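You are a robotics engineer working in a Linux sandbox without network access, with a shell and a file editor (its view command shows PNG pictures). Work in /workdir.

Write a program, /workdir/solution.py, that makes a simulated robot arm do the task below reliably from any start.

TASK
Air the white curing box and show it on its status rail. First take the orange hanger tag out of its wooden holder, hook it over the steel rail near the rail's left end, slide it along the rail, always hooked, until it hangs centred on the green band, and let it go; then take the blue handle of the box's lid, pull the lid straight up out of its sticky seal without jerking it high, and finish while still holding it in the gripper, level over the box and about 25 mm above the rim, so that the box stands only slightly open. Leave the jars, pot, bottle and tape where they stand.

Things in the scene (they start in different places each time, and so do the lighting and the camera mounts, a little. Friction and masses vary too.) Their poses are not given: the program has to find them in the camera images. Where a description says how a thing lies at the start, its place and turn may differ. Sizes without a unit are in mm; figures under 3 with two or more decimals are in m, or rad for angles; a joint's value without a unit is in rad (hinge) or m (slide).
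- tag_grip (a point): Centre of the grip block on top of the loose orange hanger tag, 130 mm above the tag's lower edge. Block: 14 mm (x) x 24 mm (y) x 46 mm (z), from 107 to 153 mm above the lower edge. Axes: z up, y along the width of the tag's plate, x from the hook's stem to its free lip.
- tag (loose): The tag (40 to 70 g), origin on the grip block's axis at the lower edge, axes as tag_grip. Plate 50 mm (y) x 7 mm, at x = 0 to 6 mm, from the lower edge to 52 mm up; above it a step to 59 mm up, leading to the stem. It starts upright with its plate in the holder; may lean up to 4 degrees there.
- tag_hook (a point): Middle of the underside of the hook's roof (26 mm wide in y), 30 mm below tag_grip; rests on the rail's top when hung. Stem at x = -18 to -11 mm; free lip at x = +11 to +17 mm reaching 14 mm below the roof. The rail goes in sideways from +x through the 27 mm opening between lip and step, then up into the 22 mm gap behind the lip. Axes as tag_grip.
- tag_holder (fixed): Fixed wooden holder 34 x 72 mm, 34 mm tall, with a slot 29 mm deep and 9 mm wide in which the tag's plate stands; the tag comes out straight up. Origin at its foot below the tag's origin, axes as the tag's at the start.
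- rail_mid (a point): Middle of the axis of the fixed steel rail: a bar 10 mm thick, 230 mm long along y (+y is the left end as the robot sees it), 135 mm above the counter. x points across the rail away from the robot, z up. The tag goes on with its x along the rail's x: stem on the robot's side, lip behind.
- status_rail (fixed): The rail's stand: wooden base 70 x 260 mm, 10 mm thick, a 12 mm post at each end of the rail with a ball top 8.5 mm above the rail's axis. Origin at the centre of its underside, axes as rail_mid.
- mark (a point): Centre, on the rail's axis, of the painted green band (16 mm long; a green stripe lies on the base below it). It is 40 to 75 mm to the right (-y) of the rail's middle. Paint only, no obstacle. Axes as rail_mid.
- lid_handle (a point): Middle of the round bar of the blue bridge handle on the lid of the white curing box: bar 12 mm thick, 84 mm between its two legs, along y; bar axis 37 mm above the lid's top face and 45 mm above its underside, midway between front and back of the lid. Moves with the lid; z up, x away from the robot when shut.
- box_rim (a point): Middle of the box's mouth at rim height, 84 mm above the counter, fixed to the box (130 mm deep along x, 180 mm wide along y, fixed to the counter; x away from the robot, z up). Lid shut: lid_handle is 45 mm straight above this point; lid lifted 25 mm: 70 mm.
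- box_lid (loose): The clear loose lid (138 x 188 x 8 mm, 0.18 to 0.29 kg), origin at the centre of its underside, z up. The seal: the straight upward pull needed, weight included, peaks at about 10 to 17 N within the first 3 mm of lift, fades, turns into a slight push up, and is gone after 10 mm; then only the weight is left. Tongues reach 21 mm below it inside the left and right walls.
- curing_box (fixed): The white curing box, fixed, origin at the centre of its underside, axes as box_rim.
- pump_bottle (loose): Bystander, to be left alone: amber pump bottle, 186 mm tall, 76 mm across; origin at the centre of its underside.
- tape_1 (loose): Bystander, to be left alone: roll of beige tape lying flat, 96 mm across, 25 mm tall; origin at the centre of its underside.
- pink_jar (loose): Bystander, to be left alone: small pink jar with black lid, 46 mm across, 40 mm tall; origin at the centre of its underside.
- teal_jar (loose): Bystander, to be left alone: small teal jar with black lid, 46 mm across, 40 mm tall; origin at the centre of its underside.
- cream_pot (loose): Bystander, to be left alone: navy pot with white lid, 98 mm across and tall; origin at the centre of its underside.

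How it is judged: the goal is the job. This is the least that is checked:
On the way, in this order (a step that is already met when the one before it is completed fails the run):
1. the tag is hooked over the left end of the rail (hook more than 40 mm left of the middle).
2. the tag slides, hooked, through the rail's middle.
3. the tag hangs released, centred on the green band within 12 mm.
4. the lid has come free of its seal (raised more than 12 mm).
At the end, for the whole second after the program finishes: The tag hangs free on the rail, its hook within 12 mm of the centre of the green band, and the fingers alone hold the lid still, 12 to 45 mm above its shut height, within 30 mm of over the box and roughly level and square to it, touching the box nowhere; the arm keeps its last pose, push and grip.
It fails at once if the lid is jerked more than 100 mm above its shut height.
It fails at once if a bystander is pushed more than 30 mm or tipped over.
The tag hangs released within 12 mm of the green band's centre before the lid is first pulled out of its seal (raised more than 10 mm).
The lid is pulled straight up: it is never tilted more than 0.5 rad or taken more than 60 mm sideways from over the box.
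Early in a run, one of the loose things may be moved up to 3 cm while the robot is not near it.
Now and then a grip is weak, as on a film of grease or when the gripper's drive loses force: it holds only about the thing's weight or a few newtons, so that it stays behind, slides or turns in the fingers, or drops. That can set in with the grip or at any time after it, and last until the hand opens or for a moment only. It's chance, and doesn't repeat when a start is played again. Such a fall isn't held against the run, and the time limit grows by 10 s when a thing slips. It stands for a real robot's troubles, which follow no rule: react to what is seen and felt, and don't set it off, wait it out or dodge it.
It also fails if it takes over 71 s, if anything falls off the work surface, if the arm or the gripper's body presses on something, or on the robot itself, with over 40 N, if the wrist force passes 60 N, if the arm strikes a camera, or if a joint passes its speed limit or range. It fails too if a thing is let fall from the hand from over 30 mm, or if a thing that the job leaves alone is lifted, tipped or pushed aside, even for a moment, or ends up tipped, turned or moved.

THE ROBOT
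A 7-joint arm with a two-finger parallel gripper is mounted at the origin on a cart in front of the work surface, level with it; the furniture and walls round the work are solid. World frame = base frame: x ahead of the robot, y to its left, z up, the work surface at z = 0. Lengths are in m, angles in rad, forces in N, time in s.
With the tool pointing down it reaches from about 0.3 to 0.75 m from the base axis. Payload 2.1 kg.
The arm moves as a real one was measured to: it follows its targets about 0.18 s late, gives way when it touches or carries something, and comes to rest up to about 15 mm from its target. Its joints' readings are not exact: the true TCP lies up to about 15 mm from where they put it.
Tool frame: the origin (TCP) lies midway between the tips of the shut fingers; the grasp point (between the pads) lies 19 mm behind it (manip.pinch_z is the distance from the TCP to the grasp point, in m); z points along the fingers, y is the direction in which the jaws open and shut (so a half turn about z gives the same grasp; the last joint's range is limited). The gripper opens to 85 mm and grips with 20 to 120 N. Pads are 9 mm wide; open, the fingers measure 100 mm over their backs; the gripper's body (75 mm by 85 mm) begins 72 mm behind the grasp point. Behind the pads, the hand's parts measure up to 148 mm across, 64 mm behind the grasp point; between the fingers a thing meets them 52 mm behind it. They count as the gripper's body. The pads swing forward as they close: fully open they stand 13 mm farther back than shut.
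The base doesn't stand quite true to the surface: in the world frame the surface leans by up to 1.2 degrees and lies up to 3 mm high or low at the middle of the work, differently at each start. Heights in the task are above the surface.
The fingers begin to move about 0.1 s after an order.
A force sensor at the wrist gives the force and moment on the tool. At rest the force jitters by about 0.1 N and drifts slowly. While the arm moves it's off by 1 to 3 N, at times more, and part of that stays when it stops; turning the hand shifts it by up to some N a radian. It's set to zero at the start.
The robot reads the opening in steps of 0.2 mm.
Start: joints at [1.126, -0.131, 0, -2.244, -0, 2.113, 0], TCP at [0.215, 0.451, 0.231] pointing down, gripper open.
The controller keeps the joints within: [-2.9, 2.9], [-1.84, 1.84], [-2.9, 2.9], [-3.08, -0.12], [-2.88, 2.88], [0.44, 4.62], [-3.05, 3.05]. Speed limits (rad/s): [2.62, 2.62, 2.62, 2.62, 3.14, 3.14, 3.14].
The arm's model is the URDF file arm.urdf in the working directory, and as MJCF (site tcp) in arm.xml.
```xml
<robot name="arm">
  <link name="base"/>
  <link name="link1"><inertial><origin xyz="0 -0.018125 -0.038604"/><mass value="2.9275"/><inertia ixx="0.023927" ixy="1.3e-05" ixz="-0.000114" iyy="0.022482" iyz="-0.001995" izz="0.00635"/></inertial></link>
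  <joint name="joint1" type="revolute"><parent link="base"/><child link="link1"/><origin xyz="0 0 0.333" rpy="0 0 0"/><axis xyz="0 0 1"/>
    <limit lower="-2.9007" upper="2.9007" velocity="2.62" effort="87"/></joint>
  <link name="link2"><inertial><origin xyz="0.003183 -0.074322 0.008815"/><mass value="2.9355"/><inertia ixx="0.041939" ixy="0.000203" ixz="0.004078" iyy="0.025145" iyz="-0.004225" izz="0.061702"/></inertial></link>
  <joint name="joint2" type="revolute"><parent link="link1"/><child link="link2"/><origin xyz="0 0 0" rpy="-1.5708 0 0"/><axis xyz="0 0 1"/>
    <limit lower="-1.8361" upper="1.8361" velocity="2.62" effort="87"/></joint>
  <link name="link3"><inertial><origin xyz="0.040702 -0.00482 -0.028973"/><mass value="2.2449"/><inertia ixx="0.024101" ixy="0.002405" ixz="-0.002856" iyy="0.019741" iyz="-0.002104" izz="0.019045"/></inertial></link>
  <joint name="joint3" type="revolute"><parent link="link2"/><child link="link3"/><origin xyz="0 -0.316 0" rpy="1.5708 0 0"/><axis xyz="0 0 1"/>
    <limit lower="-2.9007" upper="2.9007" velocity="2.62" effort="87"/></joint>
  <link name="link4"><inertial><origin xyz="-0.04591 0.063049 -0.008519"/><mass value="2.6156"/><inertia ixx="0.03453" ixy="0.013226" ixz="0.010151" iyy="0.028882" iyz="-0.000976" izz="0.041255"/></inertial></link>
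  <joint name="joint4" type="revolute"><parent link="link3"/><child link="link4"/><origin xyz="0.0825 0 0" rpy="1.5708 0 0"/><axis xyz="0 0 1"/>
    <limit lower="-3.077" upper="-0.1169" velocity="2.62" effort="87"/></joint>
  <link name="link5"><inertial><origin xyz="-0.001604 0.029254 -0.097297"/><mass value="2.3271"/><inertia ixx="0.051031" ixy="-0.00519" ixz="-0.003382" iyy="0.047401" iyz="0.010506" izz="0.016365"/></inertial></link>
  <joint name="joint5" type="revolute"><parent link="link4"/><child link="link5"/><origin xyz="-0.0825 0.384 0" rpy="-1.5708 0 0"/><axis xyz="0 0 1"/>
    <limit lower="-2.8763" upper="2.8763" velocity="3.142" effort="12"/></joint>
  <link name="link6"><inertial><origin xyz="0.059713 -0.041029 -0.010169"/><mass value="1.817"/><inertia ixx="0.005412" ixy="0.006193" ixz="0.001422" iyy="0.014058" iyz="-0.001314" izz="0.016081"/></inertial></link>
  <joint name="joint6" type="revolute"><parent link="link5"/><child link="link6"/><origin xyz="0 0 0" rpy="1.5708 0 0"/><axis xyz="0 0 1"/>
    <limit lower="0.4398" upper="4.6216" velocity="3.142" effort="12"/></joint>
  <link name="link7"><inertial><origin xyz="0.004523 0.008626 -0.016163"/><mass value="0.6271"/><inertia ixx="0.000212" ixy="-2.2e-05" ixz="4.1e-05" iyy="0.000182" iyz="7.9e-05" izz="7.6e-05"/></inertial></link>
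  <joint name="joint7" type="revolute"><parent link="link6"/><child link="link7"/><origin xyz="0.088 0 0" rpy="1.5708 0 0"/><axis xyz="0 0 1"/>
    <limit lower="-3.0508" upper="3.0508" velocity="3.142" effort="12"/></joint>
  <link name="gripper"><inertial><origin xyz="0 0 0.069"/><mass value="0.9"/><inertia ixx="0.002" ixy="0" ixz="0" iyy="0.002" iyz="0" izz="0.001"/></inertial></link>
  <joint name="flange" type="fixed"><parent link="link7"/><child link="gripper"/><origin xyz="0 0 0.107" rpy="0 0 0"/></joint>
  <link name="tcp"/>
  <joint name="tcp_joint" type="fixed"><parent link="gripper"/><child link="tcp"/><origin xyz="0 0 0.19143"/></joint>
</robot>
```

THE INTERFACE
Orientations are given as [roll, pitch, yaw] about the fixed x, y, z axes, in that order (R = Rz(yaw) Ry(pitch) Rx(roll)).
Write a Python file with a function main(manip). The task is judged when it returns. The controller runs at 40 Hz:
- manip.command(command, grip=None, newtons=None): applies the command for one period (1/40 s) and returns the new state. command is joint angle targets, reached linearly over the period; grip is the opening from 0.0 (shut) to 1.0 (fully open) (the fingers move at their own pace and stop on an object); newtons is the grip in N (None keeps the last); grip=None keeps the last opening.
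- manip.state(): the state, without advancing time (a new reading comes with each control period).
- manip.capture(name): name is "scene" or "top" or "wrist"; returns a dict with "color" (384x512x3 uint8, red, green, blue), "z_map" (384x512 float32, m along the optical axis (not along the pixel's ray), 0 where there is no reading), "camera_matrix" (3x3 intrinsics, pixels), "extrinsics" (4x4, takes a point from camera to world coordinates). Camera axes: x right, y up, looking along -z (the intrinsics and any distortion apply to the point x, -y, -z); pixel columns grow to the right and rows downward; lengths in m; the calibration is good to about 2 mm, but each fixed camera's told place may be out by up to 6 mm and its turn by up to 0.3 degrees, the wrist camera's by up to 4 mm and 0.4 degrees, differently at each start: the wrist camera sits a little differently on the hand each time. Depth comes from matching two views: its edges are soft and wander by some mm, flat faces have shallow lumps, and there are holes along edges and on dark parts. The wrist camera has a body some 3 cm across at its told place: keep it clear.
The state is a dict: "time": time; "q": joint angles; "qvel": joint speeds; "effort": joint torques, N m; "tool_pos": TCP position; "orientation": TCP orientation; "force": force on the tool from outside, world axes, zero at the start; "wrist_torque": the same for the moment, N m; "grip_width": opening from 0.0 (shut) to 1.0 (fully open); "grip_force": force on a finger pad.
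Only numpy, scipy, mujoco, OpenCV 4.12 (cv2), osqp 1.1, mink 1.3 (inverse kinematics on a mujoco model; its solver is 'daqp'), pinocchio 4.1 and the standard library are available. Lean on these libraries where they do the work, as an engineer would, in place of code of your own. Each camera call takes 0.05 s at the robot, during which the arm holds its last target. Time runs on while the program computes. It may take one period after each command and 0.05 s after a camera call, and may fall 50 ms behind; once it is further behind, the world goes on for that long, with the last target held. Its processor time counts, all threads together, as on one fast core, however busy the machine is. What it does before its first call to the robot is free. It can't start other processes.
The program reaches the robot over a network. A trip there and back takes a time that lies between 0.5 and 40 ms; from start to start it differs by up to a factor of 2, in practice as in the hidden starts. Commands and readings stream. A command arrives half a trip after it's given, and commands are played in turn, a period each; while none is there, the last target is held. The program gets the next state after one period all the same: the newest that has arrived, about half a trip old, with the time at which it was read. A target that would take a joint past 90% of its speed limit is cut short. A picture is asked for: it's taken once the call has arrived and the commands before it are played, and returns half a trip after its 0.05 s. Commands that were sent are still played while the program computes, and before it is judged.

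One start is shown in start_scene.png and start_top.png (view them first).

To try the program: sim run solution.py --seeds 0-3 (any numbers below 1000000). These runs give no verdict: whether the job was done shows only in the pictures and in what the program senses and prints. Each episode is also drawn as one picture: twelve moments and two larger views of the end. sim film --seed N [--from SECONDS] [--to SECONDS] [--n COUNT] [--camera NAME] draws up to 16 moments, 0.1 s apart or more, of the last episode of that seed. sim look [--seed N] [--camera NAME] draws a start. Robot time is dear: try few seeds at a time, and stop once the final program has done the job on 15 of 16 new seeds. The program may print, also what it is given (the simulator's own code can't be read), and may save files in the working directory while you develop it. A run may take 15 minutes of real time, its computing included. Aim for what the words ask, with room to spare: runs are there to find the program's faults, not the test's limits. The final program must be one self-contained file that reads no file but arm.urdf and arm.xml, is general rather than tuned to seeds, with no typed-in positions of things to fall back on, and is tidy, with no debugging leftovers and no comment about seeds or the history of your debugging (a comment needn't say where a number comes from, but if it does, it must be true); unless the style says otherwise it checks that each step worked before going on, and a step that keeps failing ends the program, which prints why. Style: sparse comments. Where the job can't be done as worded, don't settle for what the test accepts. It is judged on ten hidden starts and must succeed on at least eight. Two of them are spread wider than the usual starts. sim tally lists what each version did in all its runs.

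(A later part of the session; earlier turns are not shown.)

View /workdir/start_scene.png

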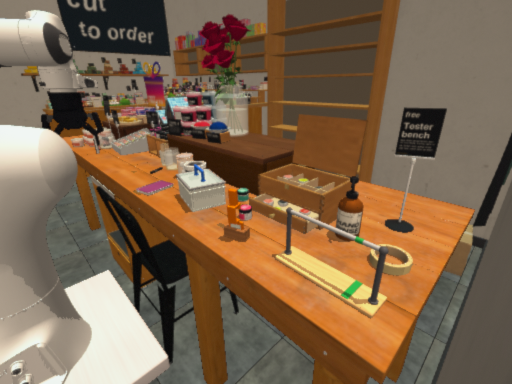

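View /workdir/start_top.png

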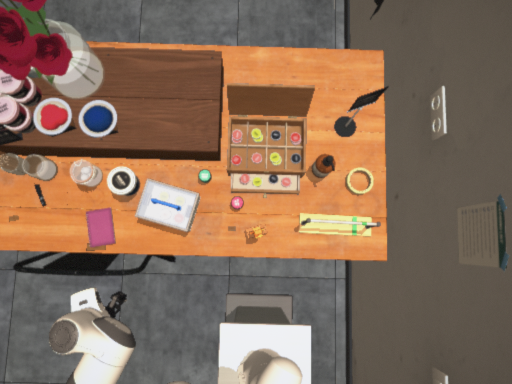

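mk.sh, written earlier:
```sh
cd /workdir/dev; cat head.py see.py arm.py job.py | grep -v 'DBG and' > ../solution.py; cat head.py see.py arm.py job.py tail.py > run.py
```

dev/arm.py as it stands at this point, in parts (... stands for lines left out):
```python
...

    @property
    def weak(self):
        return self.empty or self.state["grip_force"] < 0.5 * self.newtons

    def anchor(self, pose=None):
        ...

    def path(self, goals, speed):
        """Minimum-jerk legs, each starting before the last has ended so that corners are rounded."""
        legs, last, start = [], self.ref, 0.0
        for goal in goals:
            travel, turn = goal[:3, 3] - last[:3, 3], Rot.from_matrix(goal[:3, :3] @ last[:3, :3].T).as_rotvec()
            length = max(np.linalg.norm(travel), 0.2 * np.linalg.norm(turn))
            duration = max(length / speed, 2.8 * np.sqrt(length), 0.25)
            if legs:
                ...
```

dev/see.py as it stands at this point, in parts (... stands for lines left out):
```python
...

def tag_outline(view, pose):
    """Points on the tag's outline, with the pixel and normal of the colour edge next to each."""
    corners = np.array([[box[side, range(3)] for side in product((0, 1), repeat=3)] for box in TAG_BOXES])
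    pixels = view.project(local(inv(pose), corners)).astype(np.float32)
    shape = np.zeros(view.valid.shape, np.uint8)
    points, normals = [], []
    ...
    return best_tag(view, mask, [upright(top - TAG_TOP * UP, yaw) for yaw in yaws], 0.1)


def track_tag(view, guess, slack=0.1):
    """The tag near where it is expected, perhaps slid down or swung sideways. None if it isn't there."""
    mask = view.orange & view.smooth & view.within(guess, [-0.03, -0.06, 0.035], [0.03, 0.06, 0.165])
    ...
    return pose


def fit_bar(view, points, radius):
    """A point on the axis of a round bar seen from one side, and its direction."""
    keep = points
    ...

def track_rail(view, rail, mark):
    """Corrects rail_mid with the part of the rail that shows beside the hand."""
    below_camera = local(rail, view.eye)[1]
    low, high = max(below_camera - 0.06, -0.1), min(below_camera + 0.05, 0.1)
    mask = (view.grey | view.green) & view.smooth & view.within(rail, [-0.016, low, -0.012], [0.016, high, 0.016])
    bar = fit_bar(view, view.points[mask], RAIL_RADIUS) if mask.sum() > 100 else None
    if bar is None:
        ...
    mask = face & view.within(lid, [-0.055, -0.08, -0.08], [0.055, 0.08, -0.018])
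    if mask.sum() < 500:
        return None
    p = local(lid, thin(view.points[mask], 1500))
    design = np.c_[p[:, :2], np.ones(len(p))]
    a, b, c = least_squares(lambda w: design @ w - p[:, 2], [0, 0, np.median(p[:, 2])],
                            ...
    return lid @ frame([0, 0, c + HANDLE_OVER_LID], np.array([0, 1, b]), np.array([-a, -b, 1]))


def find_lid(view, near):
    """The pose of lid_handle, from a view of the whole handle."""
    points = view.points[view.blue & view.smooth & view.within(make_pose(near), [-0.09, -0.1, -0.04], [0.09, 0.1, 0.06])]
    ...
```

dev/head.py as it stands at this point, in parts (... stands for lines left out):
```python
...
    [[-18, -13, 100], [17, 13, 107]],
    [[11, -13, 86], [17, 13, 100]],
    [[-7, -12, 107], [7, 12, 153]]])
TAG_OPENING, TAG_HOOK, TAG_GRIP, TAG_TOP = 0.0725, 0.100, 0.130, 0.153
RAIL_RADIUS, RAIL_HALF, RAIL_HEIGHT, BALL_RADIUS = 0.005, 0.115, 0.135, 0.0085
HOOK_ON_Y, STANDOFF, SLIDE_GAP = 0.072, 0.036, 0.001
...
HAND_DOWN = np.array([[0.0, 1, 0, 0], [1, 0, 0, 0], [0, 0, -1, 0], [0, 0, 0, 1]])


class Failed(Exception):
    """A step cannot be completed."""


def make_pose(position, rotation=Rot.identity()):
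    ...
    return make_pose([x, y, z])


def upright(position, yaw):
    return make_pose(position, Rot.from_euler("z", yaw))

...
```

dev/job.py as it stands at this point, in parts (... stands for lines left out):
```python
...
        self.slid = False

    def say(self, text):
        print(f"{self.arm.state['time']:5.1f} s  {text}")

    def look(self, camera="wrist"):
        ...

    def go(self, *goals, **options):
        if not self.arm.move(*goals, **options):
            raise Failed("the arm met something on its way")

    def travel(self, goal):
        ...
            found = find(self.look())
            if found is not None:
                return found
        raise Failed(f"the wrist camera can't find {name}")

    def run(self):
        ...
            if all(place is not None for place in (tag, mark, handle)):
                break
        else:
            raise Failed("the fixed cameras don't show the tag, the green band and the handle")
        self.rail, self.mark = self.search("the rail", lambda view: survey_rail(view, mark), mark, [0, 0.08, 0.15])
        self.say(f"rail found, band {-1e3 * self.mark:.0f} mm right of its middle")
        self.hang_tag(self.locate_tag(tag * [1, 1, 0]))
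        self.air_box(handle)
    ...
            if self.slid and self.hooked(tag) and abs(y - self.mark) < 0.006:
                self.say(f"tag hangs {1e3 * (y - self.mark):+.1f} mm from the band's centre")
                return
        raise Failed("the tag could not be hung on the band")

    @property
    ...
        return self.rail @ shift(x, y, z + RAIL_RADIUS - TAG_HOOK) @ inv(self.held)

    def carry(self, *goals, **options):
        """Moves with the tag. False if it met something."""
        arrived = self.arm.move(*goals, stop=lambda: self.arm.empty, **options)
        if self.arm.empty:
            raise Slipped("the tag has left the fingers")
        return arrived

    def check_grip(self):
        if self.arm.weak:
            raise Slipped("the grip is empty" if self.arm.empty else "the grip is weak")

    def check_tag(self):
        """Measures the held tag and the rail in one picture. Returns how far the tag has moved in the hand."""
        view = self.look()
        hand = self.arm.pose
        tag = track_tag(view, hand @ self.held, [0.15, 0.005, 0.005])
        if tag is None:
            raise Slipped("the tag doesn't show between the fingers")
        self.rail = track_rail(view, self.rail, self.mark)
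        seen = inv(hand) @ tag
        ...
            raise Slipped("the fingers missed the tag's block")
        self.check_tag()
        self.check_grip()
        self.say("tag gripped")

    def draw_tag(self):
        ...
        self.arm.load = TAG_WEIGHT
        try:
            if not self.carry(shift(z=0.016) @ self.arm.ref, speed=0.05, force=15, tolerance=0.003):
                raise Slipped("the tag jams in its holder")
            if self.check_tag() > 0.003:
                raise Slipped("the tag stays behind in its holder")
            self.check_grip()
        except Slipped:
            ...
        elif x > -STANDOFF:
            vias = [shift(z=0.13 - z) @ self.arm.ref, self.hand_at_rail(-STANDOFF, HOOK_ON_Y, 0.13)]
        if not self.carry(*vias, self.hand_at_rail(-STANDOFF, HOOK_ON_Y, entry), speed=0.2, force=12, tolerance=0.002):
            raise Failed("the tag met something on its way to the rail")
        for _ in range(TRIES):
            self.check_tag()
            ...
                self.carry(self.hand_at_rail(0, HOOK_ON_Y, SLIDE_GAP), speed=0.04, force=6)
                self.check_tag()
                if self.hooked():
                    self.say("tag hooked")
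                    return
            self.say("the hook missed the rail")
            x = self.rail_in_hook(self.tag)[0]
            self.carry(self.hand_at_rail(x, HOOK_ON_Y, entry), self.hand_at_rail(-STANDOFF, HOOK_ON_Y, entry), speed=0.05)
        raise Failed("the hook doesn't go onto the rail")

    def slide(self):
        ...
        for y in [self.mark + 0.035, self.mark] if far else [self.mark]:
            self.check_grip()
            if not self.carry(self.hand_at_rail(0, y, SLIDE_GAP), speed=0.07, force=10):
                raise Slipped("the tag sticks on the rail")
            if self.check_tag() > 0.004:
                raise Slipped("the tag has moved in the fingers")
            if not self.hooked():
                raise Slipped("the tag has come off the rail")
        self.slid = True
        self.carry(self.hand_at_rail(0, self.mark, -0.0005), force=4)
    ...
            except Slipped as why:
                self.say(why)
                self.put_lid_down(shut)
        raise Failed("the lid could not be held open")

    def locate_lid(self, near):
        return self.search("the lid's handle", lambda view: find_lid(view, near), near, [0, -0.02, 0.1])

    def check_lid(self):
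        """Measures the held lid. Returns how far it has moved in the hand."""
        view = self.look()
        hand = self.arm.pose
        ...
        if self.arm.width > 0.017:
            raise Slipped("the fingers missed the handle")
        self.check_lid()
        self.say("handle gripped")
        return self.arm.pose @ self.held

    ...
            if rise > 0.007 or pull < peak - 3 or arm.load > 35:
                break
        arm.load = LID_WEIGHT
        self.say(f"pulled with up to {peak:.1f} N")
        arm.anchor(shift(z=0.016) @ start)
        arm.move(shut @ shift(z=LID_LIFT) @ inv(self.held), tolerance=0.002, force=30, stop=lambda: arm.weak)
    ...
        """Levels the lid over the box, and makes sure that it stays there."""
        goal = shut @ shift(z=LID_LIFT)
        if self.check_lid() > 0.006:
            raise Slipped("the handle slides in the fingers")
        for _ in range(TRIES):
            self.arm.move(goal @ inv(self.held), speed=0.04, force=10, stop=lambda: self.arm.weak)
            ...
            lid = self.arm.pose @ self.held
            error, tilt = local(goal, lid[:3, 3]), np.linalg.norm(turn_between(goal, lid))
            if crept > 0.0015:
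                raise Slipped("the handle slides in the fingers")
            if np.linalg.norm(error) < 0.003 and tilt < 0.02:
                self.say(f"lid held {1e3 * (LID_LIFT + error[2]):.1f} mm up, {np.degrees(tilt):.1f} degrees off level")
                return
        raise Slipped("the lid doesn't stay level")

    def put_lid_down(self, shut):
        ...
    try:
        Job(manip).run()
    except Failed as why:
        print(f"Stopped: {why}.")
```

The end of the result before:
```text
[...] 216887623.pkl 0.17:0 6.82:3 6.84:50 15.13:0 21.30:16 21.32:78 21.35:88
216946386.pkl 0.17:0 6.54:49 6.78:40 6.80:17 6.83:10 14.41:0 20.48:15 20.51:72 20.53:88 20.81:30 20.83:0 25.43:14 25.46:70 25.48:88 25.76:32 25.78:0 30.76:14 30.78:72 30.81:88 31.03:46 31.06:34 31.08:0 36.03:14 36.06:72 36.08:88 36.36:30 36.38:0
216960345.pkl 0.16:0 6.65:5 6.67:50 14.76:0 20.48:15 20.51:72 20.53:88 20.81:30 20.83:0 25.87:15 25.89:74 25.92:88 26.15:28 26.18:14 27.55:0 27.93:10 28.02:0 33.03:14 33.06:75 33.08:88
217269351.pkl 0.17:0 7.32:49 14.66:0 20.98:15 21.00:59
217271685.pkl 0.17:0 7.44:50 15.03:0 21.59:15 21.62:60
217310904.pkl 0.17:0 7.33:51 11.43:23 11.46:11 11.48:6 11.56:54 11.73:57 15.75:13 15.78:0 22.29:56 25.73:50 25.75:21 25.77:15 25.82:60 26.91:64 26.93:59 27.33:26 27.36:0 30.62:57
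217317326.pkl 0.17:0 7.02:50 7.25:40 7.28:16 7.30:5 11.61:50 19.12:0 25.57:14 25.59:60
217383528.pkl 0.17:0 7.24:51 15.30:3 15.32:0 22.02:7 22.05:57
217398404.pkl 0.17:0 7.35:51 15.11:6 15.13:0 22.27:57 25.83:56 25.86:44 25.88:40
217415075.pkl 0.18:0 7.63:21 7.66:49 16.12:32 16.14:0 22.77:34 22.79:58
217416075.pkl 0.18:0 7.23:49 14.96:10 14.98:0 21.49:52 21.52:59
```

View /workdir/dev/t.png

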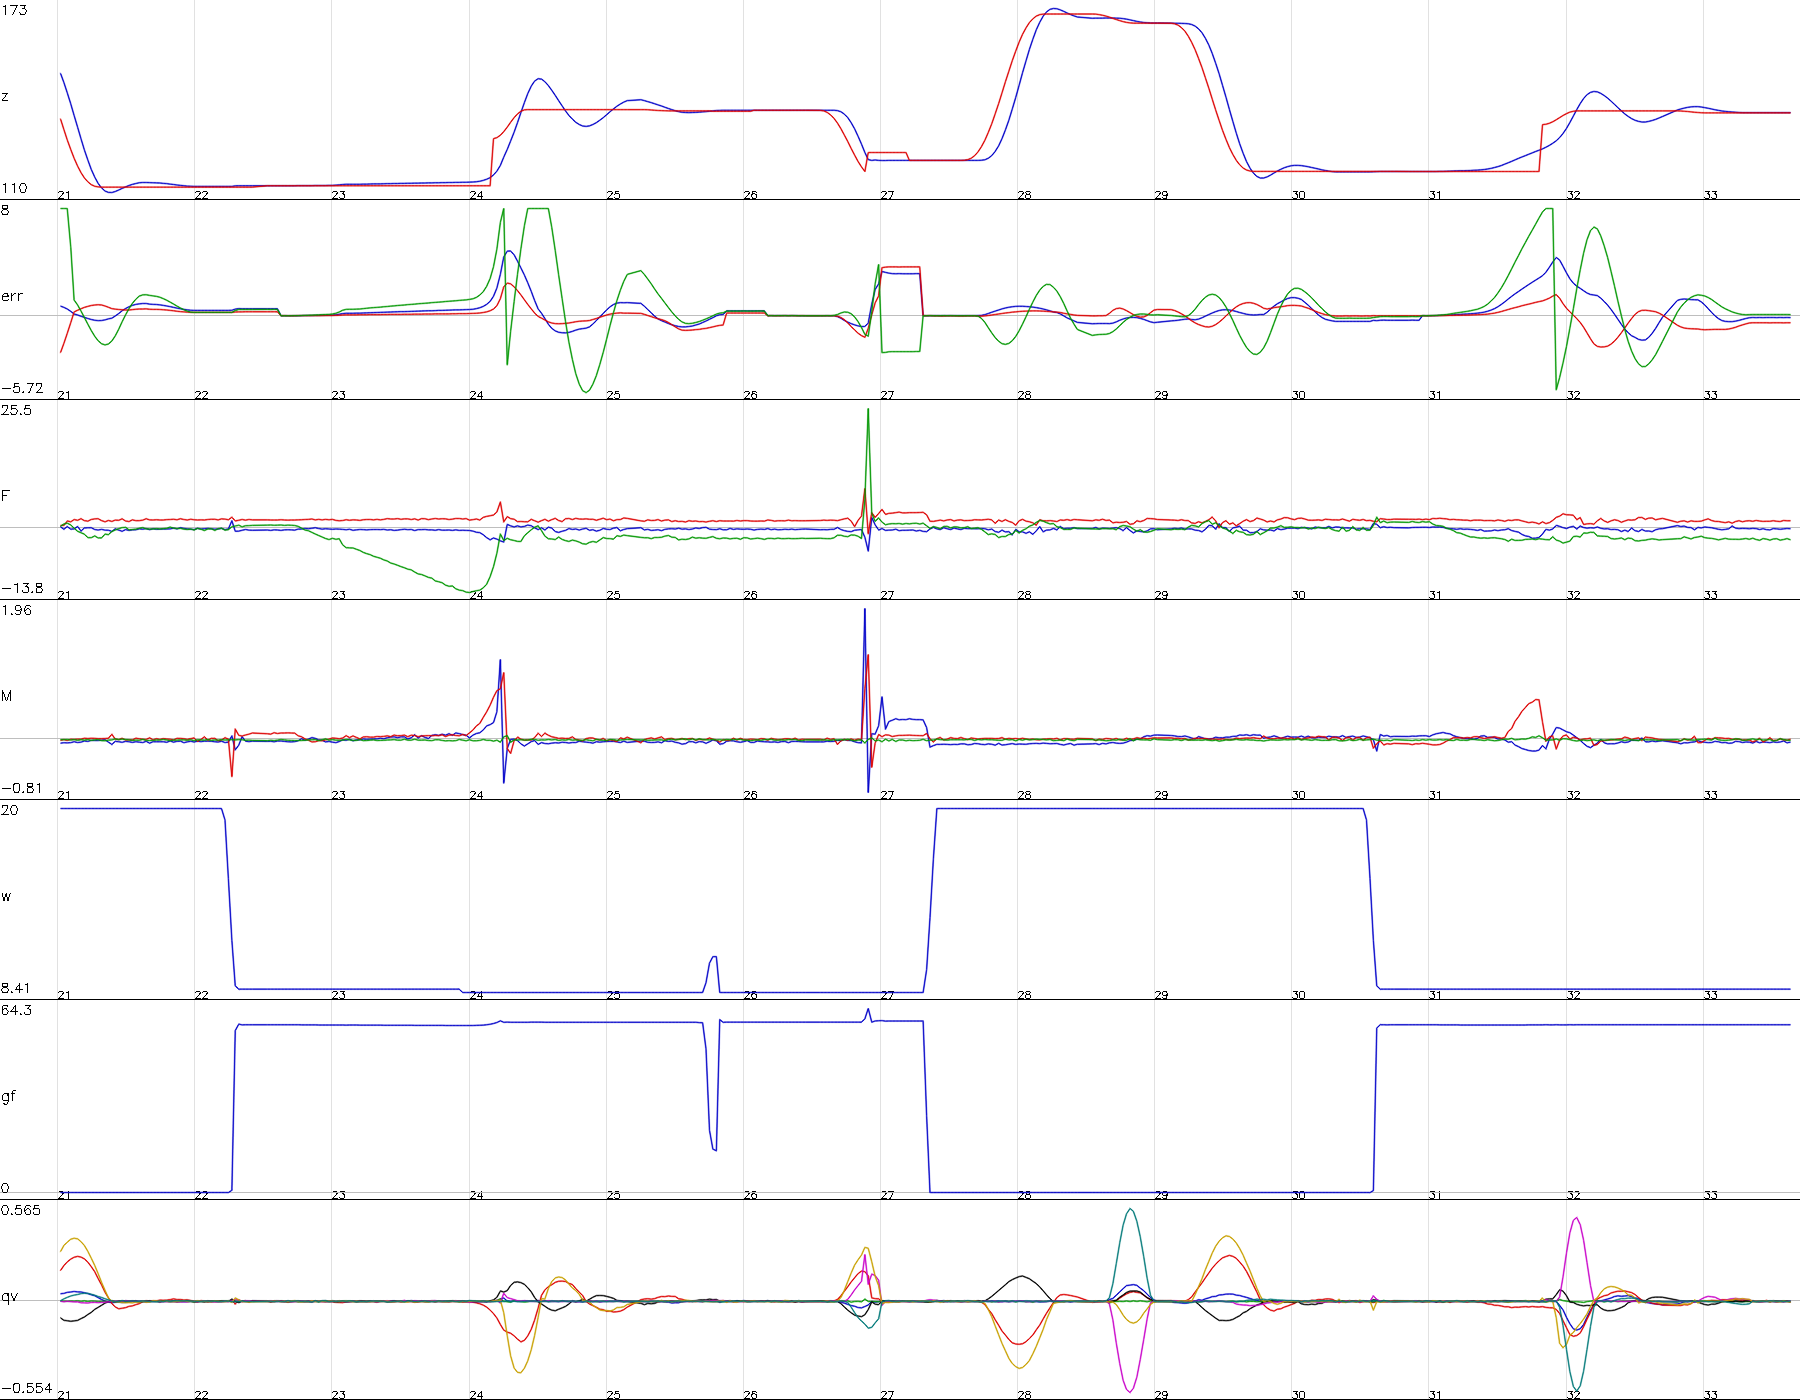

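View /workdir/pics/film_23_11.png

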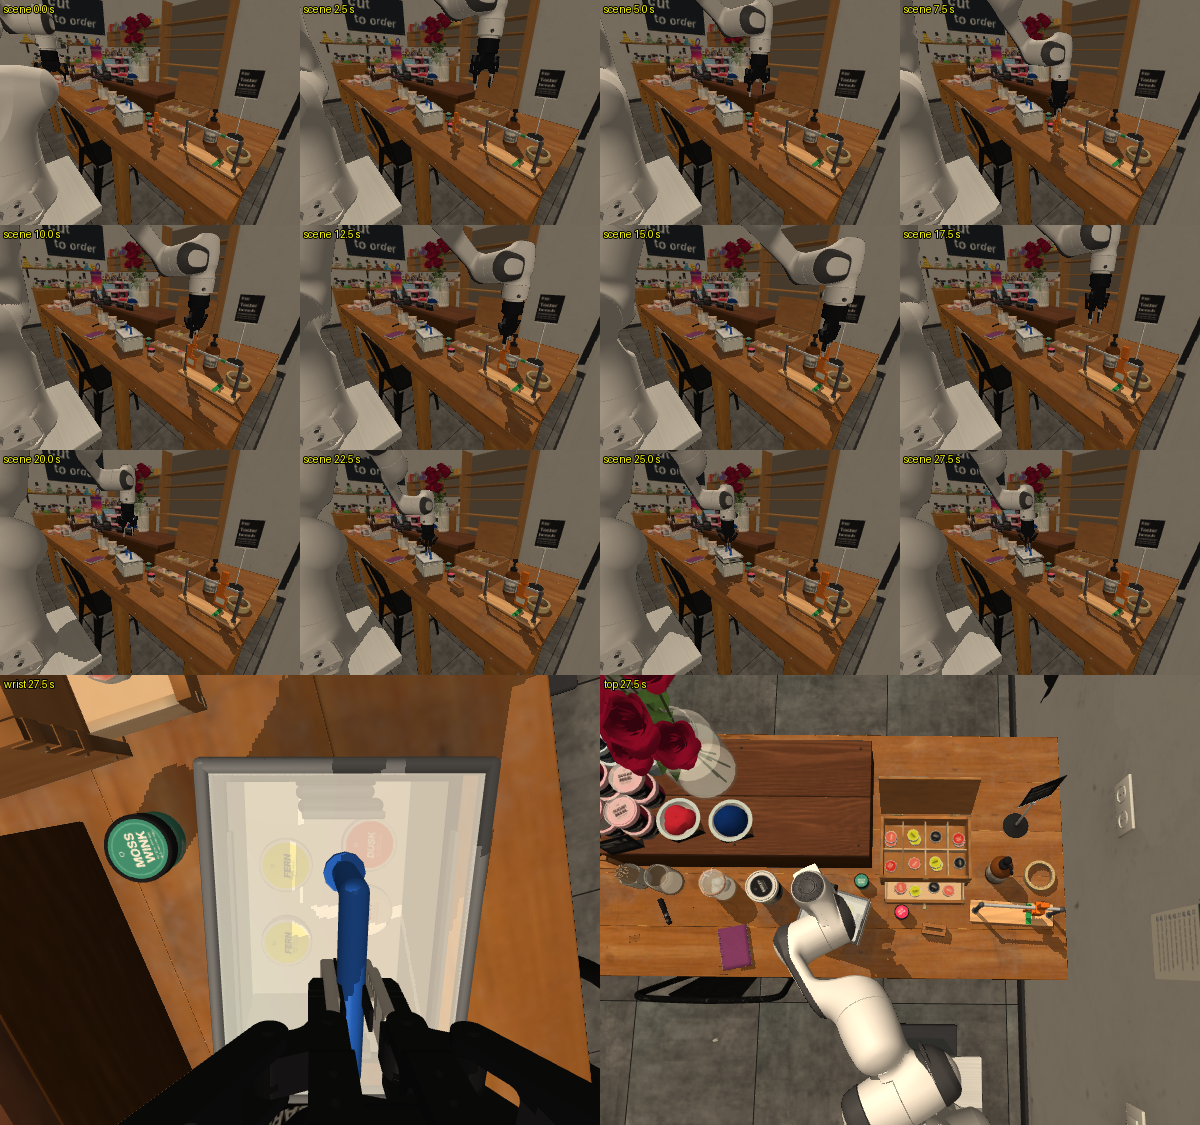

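```bash
cd /workdir/dev; python3 - <<'E'
def rep(s,a,b):
    assert s.count(a)==1,(s.count(a),a);return s.replace(a,b)
s=open('arm.py').read()
s=rep(s,"< 0.5 * self.newtons","< 0.85 * self.newtons")
s=rep(s,'''        legs, last, start = [], self.ref, 0.0
''','''        legs, last, start, wrist = [], self.ref, 0.0, self.history[-1][6]
''')
s=rep(s,'''            length = max(''','''            wrist += np.arctan2(goal[1, 3], goal[0, 3]) - np.arctan2(last[1, 3], last[0, 3]) - turn[2]
            if abs(wrist) > np.pi and abs(turn[2]) > 1:  # the last joint must go the long way round
                turn, wrist = turn - 2 * np.pi * unit(turn), wrist - 2 * np.pi * np.sign(wrist)
            length = max(''')
open('arm.py','w').write(s)

s=open('see.py').read()
a=s.index('def track_tag');b=s.index('def fit_bar')
s=s[:a]+'''def find_fallen_tag(view):
    """The tag in any pose on the counter."""
    wood = view.orange & view.smooth & view.in_reach(-0.025, 0.035)
    if wood.sum() < 2000:
        return None
    counter = fit_plane(thin(view.points[wood], 1000))
    raised = view.within(counter, [-2, -2, 0.004], [2, 2, 0.2]) & view.in_reach(-0.03, 0.22)
    mask = raised & view.orange & view.smooth & (cv2.medianBlur(view.sat, 3) > np.median(view.sat[wood]) + 6)
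    for blob in blobs(grow(mask, 5), 400)[:6]:
        points = view.points[blob & mask]
        if len(points) < 150:
            continue
        axis, centre = main_axis(points), points.mean(axis=0)
        ends = np.percentile((points - centre) @ axis, [1, 99])
        if not 0.07 < np.ptp(ends) < 0.175:
            continue
        across = np.cross(view.eye - centre, axis)
        guesses = [frame(centre + end * axis, across, sign * axis) @ turned("z", k * np.pi / 2) @ shift(z=-TAG_TOP)
                   for end, sign in zip(ends, (-1, 1)) for k in range(4)]
        pose = best_tag(view, blob & mask, guesses, 0.2)
        if pose is not None:
            return pose
    return None


def track_tag(view, guess, jaws=None):
    """The tag near where it is expected, or None. Between jaws it can only slide and turn about their axis."""
    axis = np.eye(3)[0] if jaws is None else guess[:3, :3].T @ jaws
    slack = 0.1 if jaws is None else 0.005 + 0.15 * np.abs(axis)
    reach = 0.06 - 0.025 * np.abs(axis[:2])
    mask = view.orange & view.smooth & view.within(guess, [*-reach, 0.035], [*reach, 0.165])
    pose = best_tag(view, mask, [guess], slack)
    if pose is None or np.linalg.norm((pose - guess) @ [0, 0, TAG_HOOK, 1]) > 0.006:
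        slipped = [shift(z=-drop) @ guess @ make_pose(TAG_GRIP * UP, Rot.from_rotvec(angle * axis)) @ shift(z=-TAG_GRIP)
                   for drop in (0.0, 0.02) for angle in (-0.35, 0.0, 0.35)]
        pose = best_tag(view, mask, slipped, slack)
    return pose


def fit_plane(points):
    """A frame on the plane through most of the points, straight above or below their origin."""
    design = np.c_[points[:, :2], np.ones(len(points))]
    a, b, c = least_squares(lambda w: design @ w - points[:, 2], [0, 0, np.median(points[:, 2])],
                            lambda w: design, loss="cauchy", f_scale=0.002).x
    return frame([0, 0, c], np.array([0, 1, b]), np.array([-a, -b, 1]))


'''+s[b:]
a=s.index('    p = local(lid, thin(');b=s.index('def find_lid')
s=s[:a]+'''    return lid @ fit_plane(local(lid, thin(view.points[mask], 1500))) @ shift(z=HANDLE_OVER_LID)


'''+s[b:]
s=rep(s,'''    below_camera = local(rail, view.eye)[1]
    low, high = max(below_camera - 0.06, -0.1), min(below_camera + 0.05, 0.1)
''','''    below_camera = local(rail, view.eye)[1]
    low, high = max(below_camera - 0.1, -0.1), min(below_camera + 0.05, 0.1)
''')
open('see.py','w').write(s)

s=open('head.py').read()
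s=rep(s,'def upright(','''def turned(axis, angle):
    return make_pose(np.zeros(3), Rot.from_euler(axis, angle))


def upright(''')
s=rep(s,'''

class Failed''','''# Room that the half-open hand and its camera need on their way in, as boxes in the tool frame.
HAND_BOXES = 1e-3 * np.array([
    [[-12, -36, -70], [12, 36, 2]],
    [[-22, -55, -90], [22, 55, -40]],
    [[-26, -74, -400], [26, 74, -75]],
    [[-48, -50, -400], [48, 50, -85]],
    [[-115, -55, -400], [0, 55, -145]]])


class Failed''')
s=rep(s,"TAG_OPENING, TAG_HOOK,","TAG_CORNERS = np.array([[box[side, range(3)] for side in product((0, 1), repeat=3)] for box in TAG_BOXES])\nTAG_OPENING, TAG_HOOK,")
open('head.py','w').write(s)
s=open('see.py').read()
s=rep(s,"    corners = np.array([[box[side, range(3)] for side in product((0, 1), repeat=3)] for box in TAG_BOXES])\n","").replace("corners","TAG_CORNERS")
open('see.py','w').write(s)
E
cat > job.py <<'E'
class Slipped(Exception):
    """The grip must be given up and taken again."""


class Job:
    """The task. held is the pose of the gripped thing in the tool frame, mark the band's y on the rail."""

    def __init__(self, manip):
        self.manip = manip
        self.arm = Arm(manip)
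        self.rail = self.mark = self.seat = self.held = None

    def run(self):
        for _ in range(TRIES):
            scene, top = self.look("scene"), self.look("top")
            tag, mark, handle = spot_tag(scene), spot_mark([scene, top]), spot_handle([top, scene])
            if all(place is not None for place in (tag, mark, handle)):
                break
        else:
            raise Failed("the fixed cameras don't show the tag, the green band and the handle")
        self.rail, self.mark = self.search("the rail", lambda view: survey_rail(view, mark), mark + [0, 0.08, 0.15])
        self.say(f"rail found, band {-1e3 * self.mark:.0f} mm right of its middle")
        foot = tag * [1, 1, 0]
        self.seat = self.search("the tag", lambda view: find_standing_tag(view, foot), foot + [0.02, 0.01, 0.23])
        self.hang_tag()
        self.air_box(handle)

    def say(self, text):
        print(f"{self.arm.state['time']:5.1f} s  {text}")

    def look(self, camera="wrist"):
        return View(self.manip.capture(camera))

    def go(self, *goals, **options):
        if not self.arm.move(*goals, **options):
            raise Failed("the arm met something on its way")

    def overhead(self, goal, height=TRAVEL_Z):
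        """A route to a hand pose that passes over everything."""
        height = max(height, goal[2, 3])
        ends = [pose for pose in (self.arm.ref, goal) if pose[2, 3] < height - 0.035]
        return [shift(z=height - pose[2, 3]) @ pose for pose in ends] + [goal]

    def search(self, name, find, place, spread=0.03):
        """Looks down from a place, and from round it, until find(view) gives something."""
        for offset in ([0, 0, 0], [0, 1, 0], [0.7, -1, 0], [-0.7, -1, 0]):
            self.go(*self.overhead(make_pose(place + spread * np.array(offset)) @ HAND_DOWN), speed=0.35, tolerance=0.004)
            found = find(self.look())
            if found is not None:
                return found
        raise Failed(f"the wrist camera can't find {name}")

    def grasp(self, hand, newtons, widest):
        if not self.arm.move(hand, speed=0.07, force=8):
            raise Slipped("the fingers met something on the way in")
        self.arm.close(newtons)
        if self.arm.empty or self.arm.width > widest:
            raise Slipped("the fingers missed their hold")

    def check_grip(self):
        self.arm.wait(2 * DT, feedback=False)
        if self.arm.weak:
            raise Slipped("the grip is empty" if self.arm.empty else "the grip is weak")

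    def back_away(self):
        self.arm.open(READY_WIDTH)
        self.go(self.arm.ref @ shift(z=-0.055), tolerance=0.003)

    # The tag

    def hang_tag(self):
        tag = self.seat
        for _ in range(TRIES + 1):
            try:
                if self.hooked(tag):
                    self.take_tag(tag, TAG_HOOK)
                elif self.in_holder(tag):
                    self.take_tag(tag, 0.017)
                    self.draw_tag()
                    self.hook_on()
                else:
                    self.pick_up_tag(tag)
                    self.right_tag()
                    self.hook_on()
                self.slide()
            except Slipped as why:
                self.say(why)
            tag = self.release_tag()
            off_centre = self.hook_place(tag)[1] - self.mark
            if self.hooked(tag) and abs(off_centre) < 0.005:
                self.say(f"tag hangs {1e3 * off_centre:+.1f} mm from the band's centre")
                return
        raise Failed("the tag could not be hung on the band")

    @property
    def tag(self):
        return self.arm.pose @ self.held

    def hook_place(self, tag):
        """Where the hook is: across the rail, along it, and over its top."""
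        return local(self.rail, (tag @ [0, 0, TAG_HOOK, 1])[:3]) - RAIL_RADIUS * UP

    def hand_for_hook(self, x, y, z):
        return self.rail @ shift(x, y, z + RAIL_RADIUS - TAG_HOOK) @ inv(self.held)

    def hooked(self, tag):
        x, y, z = self.hook_place(tag)
        return abs(x) < 0.009 and abs(y) < RAIL_HALF and -0.005 < z < 0.007 and tag[:3, 0] @ self.rail[:3, 0] > 0.8

    def in_holder(self, tag):
        return np.linalg.norm(tag[:3, 3] - self.seat[:3, 3]) < 0.015 and tag[2, 2] > 0.98

    def carry(self, *goals, **options):
        """Moves with the tag. False if it met something."""
        arrived = self.arm.move(*goals, stop=lambda: self.arm.empty, **options)
        if self.arm.empty:
            raise Slipped("the tag has left the fingers")
        return arrived

    def check_tag(self):
        """Measures the held tag and the rail in one picture. Returns how far the tag has moved in the hand."""
        for _ in range(2):
            view, hand = self.look(), self.arm.pose
            tag = track_tag(view, hand @ self.held, jaws=hand[:3, 1])
            if tag is not None:
                break
        else:
            raise Slipped("the tag doesn't show between the fingers")
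        self.rail = track_rail(view, self.rail, self.mark)
        before, seen = self.held @ shift(z=TAG_HOOK), inv(hand) @ tag @ shift(z=TAG_HOOK)
        swing = Rot.from_matrix(seen[:3, :3] @ before[:3, :3].T).as_rotvec()[1]
        self.held = make_pose(seen[:3, 3], Rot.from_euler("y", swing) * Rot.from_matrix(before[:3, :3])) @ shift(z=-TAG_HOOK)
        DBG and print('   held',sh(self.held@shift(z=TAG_GRIP)),'hook',self.hook_place(self.tag)*1e3,'rail',sh(self.rail),self.arm.state['force'],round(self.arm.state['grip_force']))
        return np.linalg.norm(seen[:3, 3] - before[:3, 3])

    def take_tag(self, tag, pivot):
        """Grips the block from above. The pads set the tag upright about the height where it is supported."""
        grip = shift(z=TAG_GRIP + 0.004 - self.manip.pinch_z) @ HAND_DOWN

        def straightened(pose):
            return upright((pose @ [0, 0, pivot, 1])[:3] - pivot * UP, yaw_of(pose))

        self.arm.grip = READY_WIDTH / MAX_OPENING
        self.go(shift(z=0.06) @ straightened(tag) @ grip, tolerance=0.002)
        closer = track_tag(self.look(), tag)
        self.held = inv(grip)
        self.grasp(straightened(tag if closer is None else closer) @ grip, TAG_NEWTONS, 0.019)
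        self.check_tag()
        self.check_grip()
        self.arm.load = TAG_WEIGHT
        self.say("tag gripped")

    def draw_tag(self):
        """Lifts the tag part of the way out of its slot and checks that it follows."""
        if not self.carry(shift(z=0.016) @ self.arm.ref, speed=0.05, force=15, tolerance=0.003):
            raise Slipped("the tag jams in its holder")
        if self.check_tag() > 0.003:
            raise Slipped("the tag stays behind in its holder")
        self.check_grip()

    def hook_on(self):
        """Takes the tag to the front of the rail, round or over it if need be, then onto it and down."""
        entry, past_post = TAG_HOOK - TAG_OPENING - RAIL_RADIUS, RAIL_HALF + 0.055
        x, y, z = self.hook_place(self.tag)
        if x < -STANDOFF:
            route = [shift(z=max(entry - z, 0)) @ self.arm.ref]
        elif y > RAIL_HALF + 0.02:
            route = [shift(z=entry - z) @ self.arm.ref]
            route += [self.hand_for_hook(x, past_post, entry)] if y < past_post else []
            route += [self.hand_for_hook(-STANDOFF - 0.008, past_post, entry)]
        else:
            route = [shift(z=0.125 - z) @ self.arm.ref, self.hand_for_hook(-STANDOFF, HOOK_ON_Y, 0.125)]
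        if not self.carry(*route, self.hand_for_hook(-STANDOFF, HOOK_ON_Y, entry), speed=0.2, force=12, tolerance=0.002):
            raise Slipped("the tag met something on its way to the rail")
        for _ in range(TRIES):
            self.check_tag()
            if self.carry(self.hand_for_hook(-STANDOFF + 0.004, HOOK_ON_Y, entry),
                          self.hand_for_hook(0, HOOK_ON_Y, entry), speed=0.05, force=6):
                self.check_tag()
                self.carry(self.hand_for_hook(0, HOOK_ON_Y, SLIDE_GAP), speed=0.035, force=6)
            self.check_tag()
            if self.hooked(self.tag):
                self.say("tag hooked")
                return
            self.say("the hook missed the rail")
            x = self.hook_place(self.tag)[0]
            self.carry(self.hand_for_hook(x, HOOK_ON_Y, entry), self.hand_for_hook(-STANDOFF, HOOK_ON_Y, entry), speed=0.05)
        raise Failed("the hook doesn't go onto the rail")

    def slide(self):
        """Slides the hooked tag to the band, with a stop for a look while the band still shows."""
        far = self.hook_place(self.tag)[1] > self.mark + 0.045
        for y in [self.mark + 0.035, self.mark] if far else [self.mark]:
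            self.check_grip()
            if not self.carry(self.hand_for_hook(0, y, SLIDE_GAP), speed=0.07, force=10):
                raise Slipped("the tag sticks on the rail")
            if self.check_tag() > 0.004:
                raise Slipped("the tag has moved in the fingers")
            if not self.hooked(self.tag):
                raise Slipped("the tag has come off the rail")

    def release_tag(self):
        """Lowers the tag onto what is below it, lets go and returns where it then is."""
        x, y, z = self.hook_place(self.tag)
        if self.arm.grip == 0 and not self.arm.empty:
            lowest = local(inv(self.tag), TAG_CORNERS)[..., 2].min()
            depth = z + 0.0005 if abs(x) < 0.009 and abs(y) < RAIL_HALF else lowest - self.seat[2, 3]
            self.arm.move(shift(z=-max(depth, 0)) @ self.arm.ref, speed=0.03, force=5, tolerance=0.002)
        last = self.tag
        self.back_away()
        view = self.look()
        self.rail = track_rail(view, self.rail, self.mark)
        for guess in (last, self.rail @ shift(0, y, RAIL_RADIUS - TAG_HOOK), self.seat):
            tag = track_tag(view, guess)
            DBG and print('   released',sh(tag),tag is not None and self.hook_place(tag)*1e3)
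            if tag is not None and (self.hooked(tag) or self.in_holder(tag)):
                return tag
        self.say("looking for the tag")
        return self.search("the fallen tag", find_fallen_tag, np.r_[last[:2, 3] + [0, 0.03], 0.28], spread=0.12)

    def pick_up_tag(self, tag):
        """Grips a lying or leaning tag across its block, from the nearest free direction, and takes it clear."""
        block = (tag @ [0, 0, TAG_GRIP, 1])[:3]
        self.arm.grip = READY_WIDTH / MAX_OPENING
        self.go(*self.overhead(make_pose(np.r_[block[:2] + [0, 0.03], 0.25]) @ HAND_DOWN), tolerance=0.003)
        view = self.look()
        closer = track_tag(view, tag)
        tag = tag if closer is None else closer
        DBG and print('   fallen',sh(tag),closer is None)
        others = view.smooth & view.in_reach(self.seat[2, 3] + 0.008, 0.22) & ~view.within(tag, [-0.023, -0.03, -1], [0.022, 0.03, 0.16])
        rail = local(inv(self.rail), np.linspace([0, -RAIL_HALF, 0], [0, RAIL_HALF, 0], 100))
        obstacles = np.r_[thin(view.points[others], 3000), rail, rail + RAIL_RADIUS * UP]
        jaws = tag[:3, 1] if abs(tag[2, 1]) < 0.7 else tag[:3, 0]
        for along, lean, sign in product((0.136, 0.152), (0, 0.3, -0.3, 0.6, -0.6), (1, -1)):
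            hand = frame((tag @ [0, 0, along, 1])[:3], sign * jaws, -UP) @ turned("y", sign * lean) @ shift(z=self.manip.pinch_z)
            hand = hand @ shift(z=-max(self.seat[2, 3] - hand[2, 3], 0))
            p = local(hand, obstacles)[:, None]
            in_range = hand[:2, 0] @ unit(hand[:2, 3]) > -0.85
            if in_range and ((p > HAND_BOXES[:, 0]) & (p < HAND_BOXES[:, 1])).all(axis=2).sum() < 3:
                break
        else:
            raise Failed("the tag has fallen where the hand can't reach it")
        DBG and print('   grasp',along,lean,sh(hand))
        self.go(hand @ shift(z=-max(0.23 - hand[2, 3], 0.06)), hand @ shift(z=-0.04), speed=0.2, tolerance=0.002)
        self.held = inv(hand) @ tag
        self.grasp(hand, TAG_NEWTONS, 0.029)
        self.check_tag()
        self.check_grip()
        self.say("fallen tag gripped")

        x, y, z = local(self.rail, local(inv(self.tag), TAG_CORNERS.reshape(-1, 3))).T
        aside = 0.0
        if np.abs(y).min() < RAIL_HALF + 0.03:
            aside = min(-0.025 - x.max(), 0) if local(self.rail, hand[:3, 3])[0] < 0 else max(0.025 - x.min(), 0)
        raised = shift(z=np.clip(-0.02 - z.max(), 0.006, 0.045)) @ self.arm.ref
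        if not self.carry(raised, shift(*aside * self.rail[:3, 0]) @ raised, speed=0.1, force=10, tolerance=0.003):
            raise Slipped("the fallen tag is caught")

    def right_tag(self):
        """Swings the tag upright in a light grip, by drawing its plate round the rail from below."""
        held = self.held
        block = held @ shift(z=local(held, -self.manip.pinch_z * UP)[2])
        tilt = np.arctan2(held[0, 2], -held[2, 2])
        side = 1 if tilt < 0 else -1
        hand = make_pose(np.zeros(3), Rot.from_matrix(np.diag([side, -side, -1]))) @ shift(*-block[:3, 3])
        start = np.pi / 2 - abs(tilt)
        lever = local(held, block[:3, 3])[2] - 0.02
        flank = (local(inv(hand @ held), TAG_CORNERS[0]) @ [np.sin(start), 0, np.cos(start)]).max() + RAIL_RADIUS

        def at(angle, back=0.0, clear=0.0):
            swung = turned("y", angle) @ [-lever - back, 0.02, -flank - clear, 1]
            return self.rail @ shift(*swung[:3]) @ hand

        height = 0.2 + TAG_GRIP * max(np.sin(start), 0.4)
        if abs(tilt) < 0.3:
            self.carry(*self.overhead(at(np.pi / 2, clear=0.045), height), speed=0.2, tolerance=0.003)
            return
        if not self.carry(*self.overhead(at(start, 0.05, 0.012), height), at(start, 0, 0.012), speed=0.2, force=12):
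            raise Slipped("the tag met something on its way to the rail")
        self.arm.newtons = 20.0
        self.arm.wait(0.3)
        self.carry(*[at(angle) for angle in np.linspace(start, np.pi / 2, 7)], speed=0.08, force=12)
        self.arm.newtons = TAG_NEWTONS
        self.held = shift(*block[:3, 3]) @ turned("y", tilt) @ shift(*-block[:3, 3]) @ held
        self.carry(at(np.pi / 2, clear=0.045), speed=0.1, tolerance=0.003)
        self.check_tag()
        self.say("tag upright again")

    # The lid

    def air_box(self, near):
        shut = None
        for _ in range(TRIES + 1):
            lid = None if shut is None else find_lid(self.look(), near)
            if lid is None:
                lid = self.search("the lid's handle", lambda view: find_lid(view, near), near + [0, -0.02, 0.1])
            near = lid[:3, 3]
            try:
                lid = self.take_lid(lid)
                shut = lid if shut is None else shut
                self.break_seal(shut)
                self.hold_lid(shut @ shift(z=LID_LIFT))
                return
            except Slipped as why:
                self.say(why)
                self.put_lid_down(shut)
        raise Failed("the lid could not be held open")

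    def check_lid(self):
        """Measures the held lid. Returns how far it has moved in the hand."""
        view, hand = self.look(), self.arm.pose
        lid = fit_lid_face(view, hand @ self.held)
        if lid is None:
            raise Slipped("the lid doesn't show below the hand")
        before, self.held = self.held, inv(hand) @ lid
        DBG and print('   lid',sh(lid),'held',sh(self.held),self.arm.state['force'],round(self.arm.state['grip_force']))
        self.check_grip()
        return np.linalg.norm(self.held[:3, 3] - before[:3, 3])

    def take_lid(self, lid):
        grip = shift(z=-self.manip.pinch_z - 0.002) @ HAND_DOWN
        self.go(lid @ shift(y=-0.01, z=0.05) @ grip, tolerance=0.002)
        closer = find_lid(self.look(), lid[:3, 3])
        self.held = inv(grip)
        self.grasp((lid if closer is None else closer) @ grip, LID_NEWTONS, 0.017)
        self.check_lid()
        self.say("handle gripped")
        return self.arm.pose @ self.held

    def break_seal(self, shut):
        """Raises the pull steadily, and cuts it to the lid's weight as soon as the lid comes."""
        arm, start = self.arm, self.arm.ref
        rest, peak = arm.state["force"][2], 0.0
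        while not arm.weak:
            arm.load += 12 * DT
            arm.step(feedback=False)
            pull = rest - arm.state["force"][2]
            peak = max(peak, pull)
            if arm.pose[2, 3] - start[2, 3] > 0.007 or pull < peak - 3 or arm.load > 35:
                break
        arm.load = LID_WEIGHT
        self.check_grip()
        self.say(f"pulled with up to {peak:.1f} N")
        arm.anchor(shift(z=max(shut[2, 3] + 0.018 - (start @ self.held)[2, 3], 0)) @ start)
        arm.wait(0.4, feedback=False)
        arm.anchor()

    def hold_lid(self, goal):
        """Levels the lid at its goal, and makes sure that it stays there."""
        slid = 0.0
        for _ in range(TRIES):
            self.arm.move(goal @ inv(self.held), speed=0.03, stop=lambda: self.arm.weak)
            self.arm.wait(0.3, feedback=False)
            crept = self.check_lid()
            slid += crept
            if slid > 0.008:
                raise Slipped("the handle slides in the fingers")
            lid = self.arm.pose @ self.held
            error, tilt = local(goal, lid[:3, 3]), np.linalg.norm(turn_between(goal, lid))
            if crept < 0.0012 and np.linalg.norm(error) < 0.002 and tilt < 0.015:
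                self.say(f"lid held {1e3 * (LID_LIFT + error[2]):.1f} mm up, {np.degrees(tilt):.1f} degrees off level")
                return
        raise Slipped("the lid doesn't stay level")

    def put_lid_down(self, shut):
        if shut is not None and not self.arm.empty:
            self.arm.move(shut @ inv(self.held), speed=0.02, force=6, tolerance=0.004)
        self.back_away()


def main(manip):
    try:
        Job(manip).run()
    except Failed as why:
        print(f"Stopped: {why}.")
E
sed -i 's/^MAX_OPENING = .*/MAX_OPENING, READY_WIDTH = 0.085, 0.048/' head.py
cat > fault.py <<'E'
def mkfault(delays):
    import random
    S={'d':None}
    def F(s,g,n):
        t=s.job.arm.state['time']
        if S['d'] is None and s.job.seat is not None:
            S['d']=delays[int(s.job.seat[0,3]*1e3+s.job.seat[1,3]*1e3)%len(delays)]
        if g==0 and s.job.arm.load>0 and 't' not in S:S['t']=t
        if 't' in S and 0<t-S['t']-S['d']<.3:
            if 'p' not in S:S['p']=1;print('   INJECT',t,S['d'],s.job.hook_place(s.job.tag)*1e3)
            return .22,n
        return g,n
    return F
E
cat > inj.sh <<'E'
cd /workdir/dev; sh mk.sh; (cat run.py fault.py; echo "FAULT=mkfault([$1])"; echo "Job.air_box=lambda s,n:None") > runf$2.py; cd ..; sim run dev/runf$2.py --seeds $2
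E
(sh inj.sh 1.8 20 > a.txt &  sleep 2; sh inj.sh 2.5 21 > b.txt; wait); cat a.txt b.txt
```

```text
seed 20: stopped at 25.33 s: the arm or the gripper's body pressed on something with over 40 N (arm wrist1 on wall_x1_c0) (25.33 s, 0.88 s of it while the program computed)
  peaks (forces smoothed over 0.04 s; joint_speed as a share of its limit): {'wrist_N': 30.83, 'joint_speed': 0.89}
  printed:
      3.2 s  rail found, band 61 mm right of its middle
       match [np.float64(0.73), np.float64(0.89)] 1065
       held [  -0.    -0.4  -13.9 -179.3    0.    90. ] hook [-70.37 359.72 -30.27] rail [ 521.9 -296.5  147.7   -2.     0.     2.4] [-1.56 -0.69 -0.46] 50
      7.8 s  tag gripped
       held [  -0.1   -0.3  -13.9 -179.7    0.    90. ] hook [-70.33 358.9  -12.9 ] rail [ 521.9 -296.5  147.7   -2.     0.     2.4] [-2.21 -0.67 -0.69] 50
       INJECT 9.65 1.8 [-55.   232.59  22.58]
     10.5 s  the tag has left the fingers
       released None False
       released None False
       released None False
     11.8 s  looking for the tag
       match [np.float64(0.92), np.float64(0.49)] 2902
       match [np.float64(0.4)] 4629
       match [np.float64(0.4), np.float64(0.4)] 4629
       fallen [ 446.7 -231.1   29.8   88.5  -34.9    1.5] True
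       grasp 0.136 0 [ 458.9 -366.8   17.4  145.1    0.    91.5]
     18.0 s  the fingers met something on the way in
       match [np.float64(0.32)] 9839
       match [np.float64(0.32), np.float64(0.32)] 9839
       released None False
       released None False
       released None False
     19.4 s  looking for the tag
       match [np.float64(0.9), np.float64(0.66)] 3189
       match [np.float64(0.36)] 4879
       match [np.float64(0.36), np.float64(0.35)] 4879
       fallen [ 433.1 -225.    29.8   89.4  -33.2    1. ] True
       grasp 0.136 0 [ 444.9 -360.8   15.4  146.8    0.    91. ]
seed 20 drawn, picture: /workdir/pics/film_24_20.png
1 run
seed 21: ran (42.43 s, 0.81 s of it while the program computed)
  peaks (forces smoothed over 0.04 s; joint_speed as a share of its limit): {'wrist_N': 6.69, 'joint_speed': 0.66}
  printed:
      3.1 s  rail found, band 38 mm right of its middle
       match [np.float64(0.86), np.float64(0.82)] 1148
       held [   0.    -0.7  -13.7 -179.5    0.    90. ] hook [-76.09 186.01 -34.51] rail [ 513.7 -273.   150.7   -1.5    0.    -7.9] [ 0.4  -0.41 -0.67] 50
      7.5 s  tag gripped
       held [  0.3  -0.7 -13.7 180.    0.   90. ] hook [-76.15 185.63 -17.23] rail [ 513.8 -273.   150.7   -1.5    0.    -7.9] [-0.06 -0.29 -1.02] 50
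       held [   0.3   -0.5  -13.6 -179.9    0.    90. ] hook [-38.17  70.72  23.43] rail [ 516.3 -271.   149.8   -1.5    0.    -7.9] [-0.33  0.5  -0.61] 50
       INJECT 10.0667 2.5 [-32.99  72.5   22.77]
     10.9 s  the tag has left the fingers
       released None False
       released None False
       released None False
     12.1 s  looking for the tag
       match [np.float64(0.44), np.float64(0.37)] 2573
       match [np.float64(0.94), np.float64(0.69)] 2859
       match [np.float64(0.32)] 6680
       match [np.float64(0.32), np.float64(0.32)] 6680
       fallen [ 450.  -264.9   30.3   -8.4  -88.2   83.6] True
       grasp 0.136 0 [ 415.2 -396.3   16.3 -179.7    0.  -104.9]
       match [np.float64(0.49)] 26099
       match [np.float64(0.49), np.float64(0.53)] 26099
       held [-12.7   1.5 -16.1 180.   89.1 180. ] hook [ -79.71  -91.72 -125.29] rail [ 516.5 -271.8  149.8   -1.5    0.    -7.9] [-2.23 -1.97  1.5 ] 50
     24.2 s  fallen tag gripped
       held [  3.7  -0.1  -7.4 180.   10.4 180. ] hook [-57.58  21.78  79.04] rail [ 519.5 -273.6  149.4   -1.5    0.    -7.9] [-2.22  0.64 -0.9 ] 49
     33.2 s  tag upright again
       held [  3.7   0.2  -7.3 180.   11.  180. ] hook [-34.24  70.53  24.57] rail [ 519.1 -271.3  148.9   -1.5    0.    -7.9] [-2.79  0.16 -0.02] 50
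       held [  3.6  -0.4  -7.7 180.   10.4 180. ] hook [ 0.13 70.76 23.26] rail [ 519.3 -271.5  148.5   -1.5    0.    -7.9] [-3.15  0.01 -0.14] 50
       held [  3.7  -0.3  -7.8 180.   10.4 180. ] hook [-0.06 70.66  0.35] rail [ 519.  -270.8  148.7   -1.5    0.    -7.9] [-2.47  0.14 -0.15] 50
     36.9 s  tag hooked
       held [  3.6  -0.3  -7.7 180.   10.3 180. ] hook [-0.21 -2.83  1.76] rail [ 519.6 -270.8  147.6   -1.5    0.    -7.9] [-2.5   0.26 -0.17] 50
       held [  3.9  -0.7  -7.6 180.   10.4 180. ] hook [  0.08 -39.51   1.36] rail [ 519.6 -270.8  147.1   -1.5    0.    -7.9] [-3.27  0.01 -0.11] 50
       released [ 512.9 -313.9   52.6   -2.7    0.7   -7.1] [ -0.23 -38.92  -0.38]
     41.0 s  tag hangs -0.5 mm from the band's centre
    /workdir/data/r217879787.pkl
seed 21 drawn, picture: /workdir/pics/film_25_21.png
1 run
```

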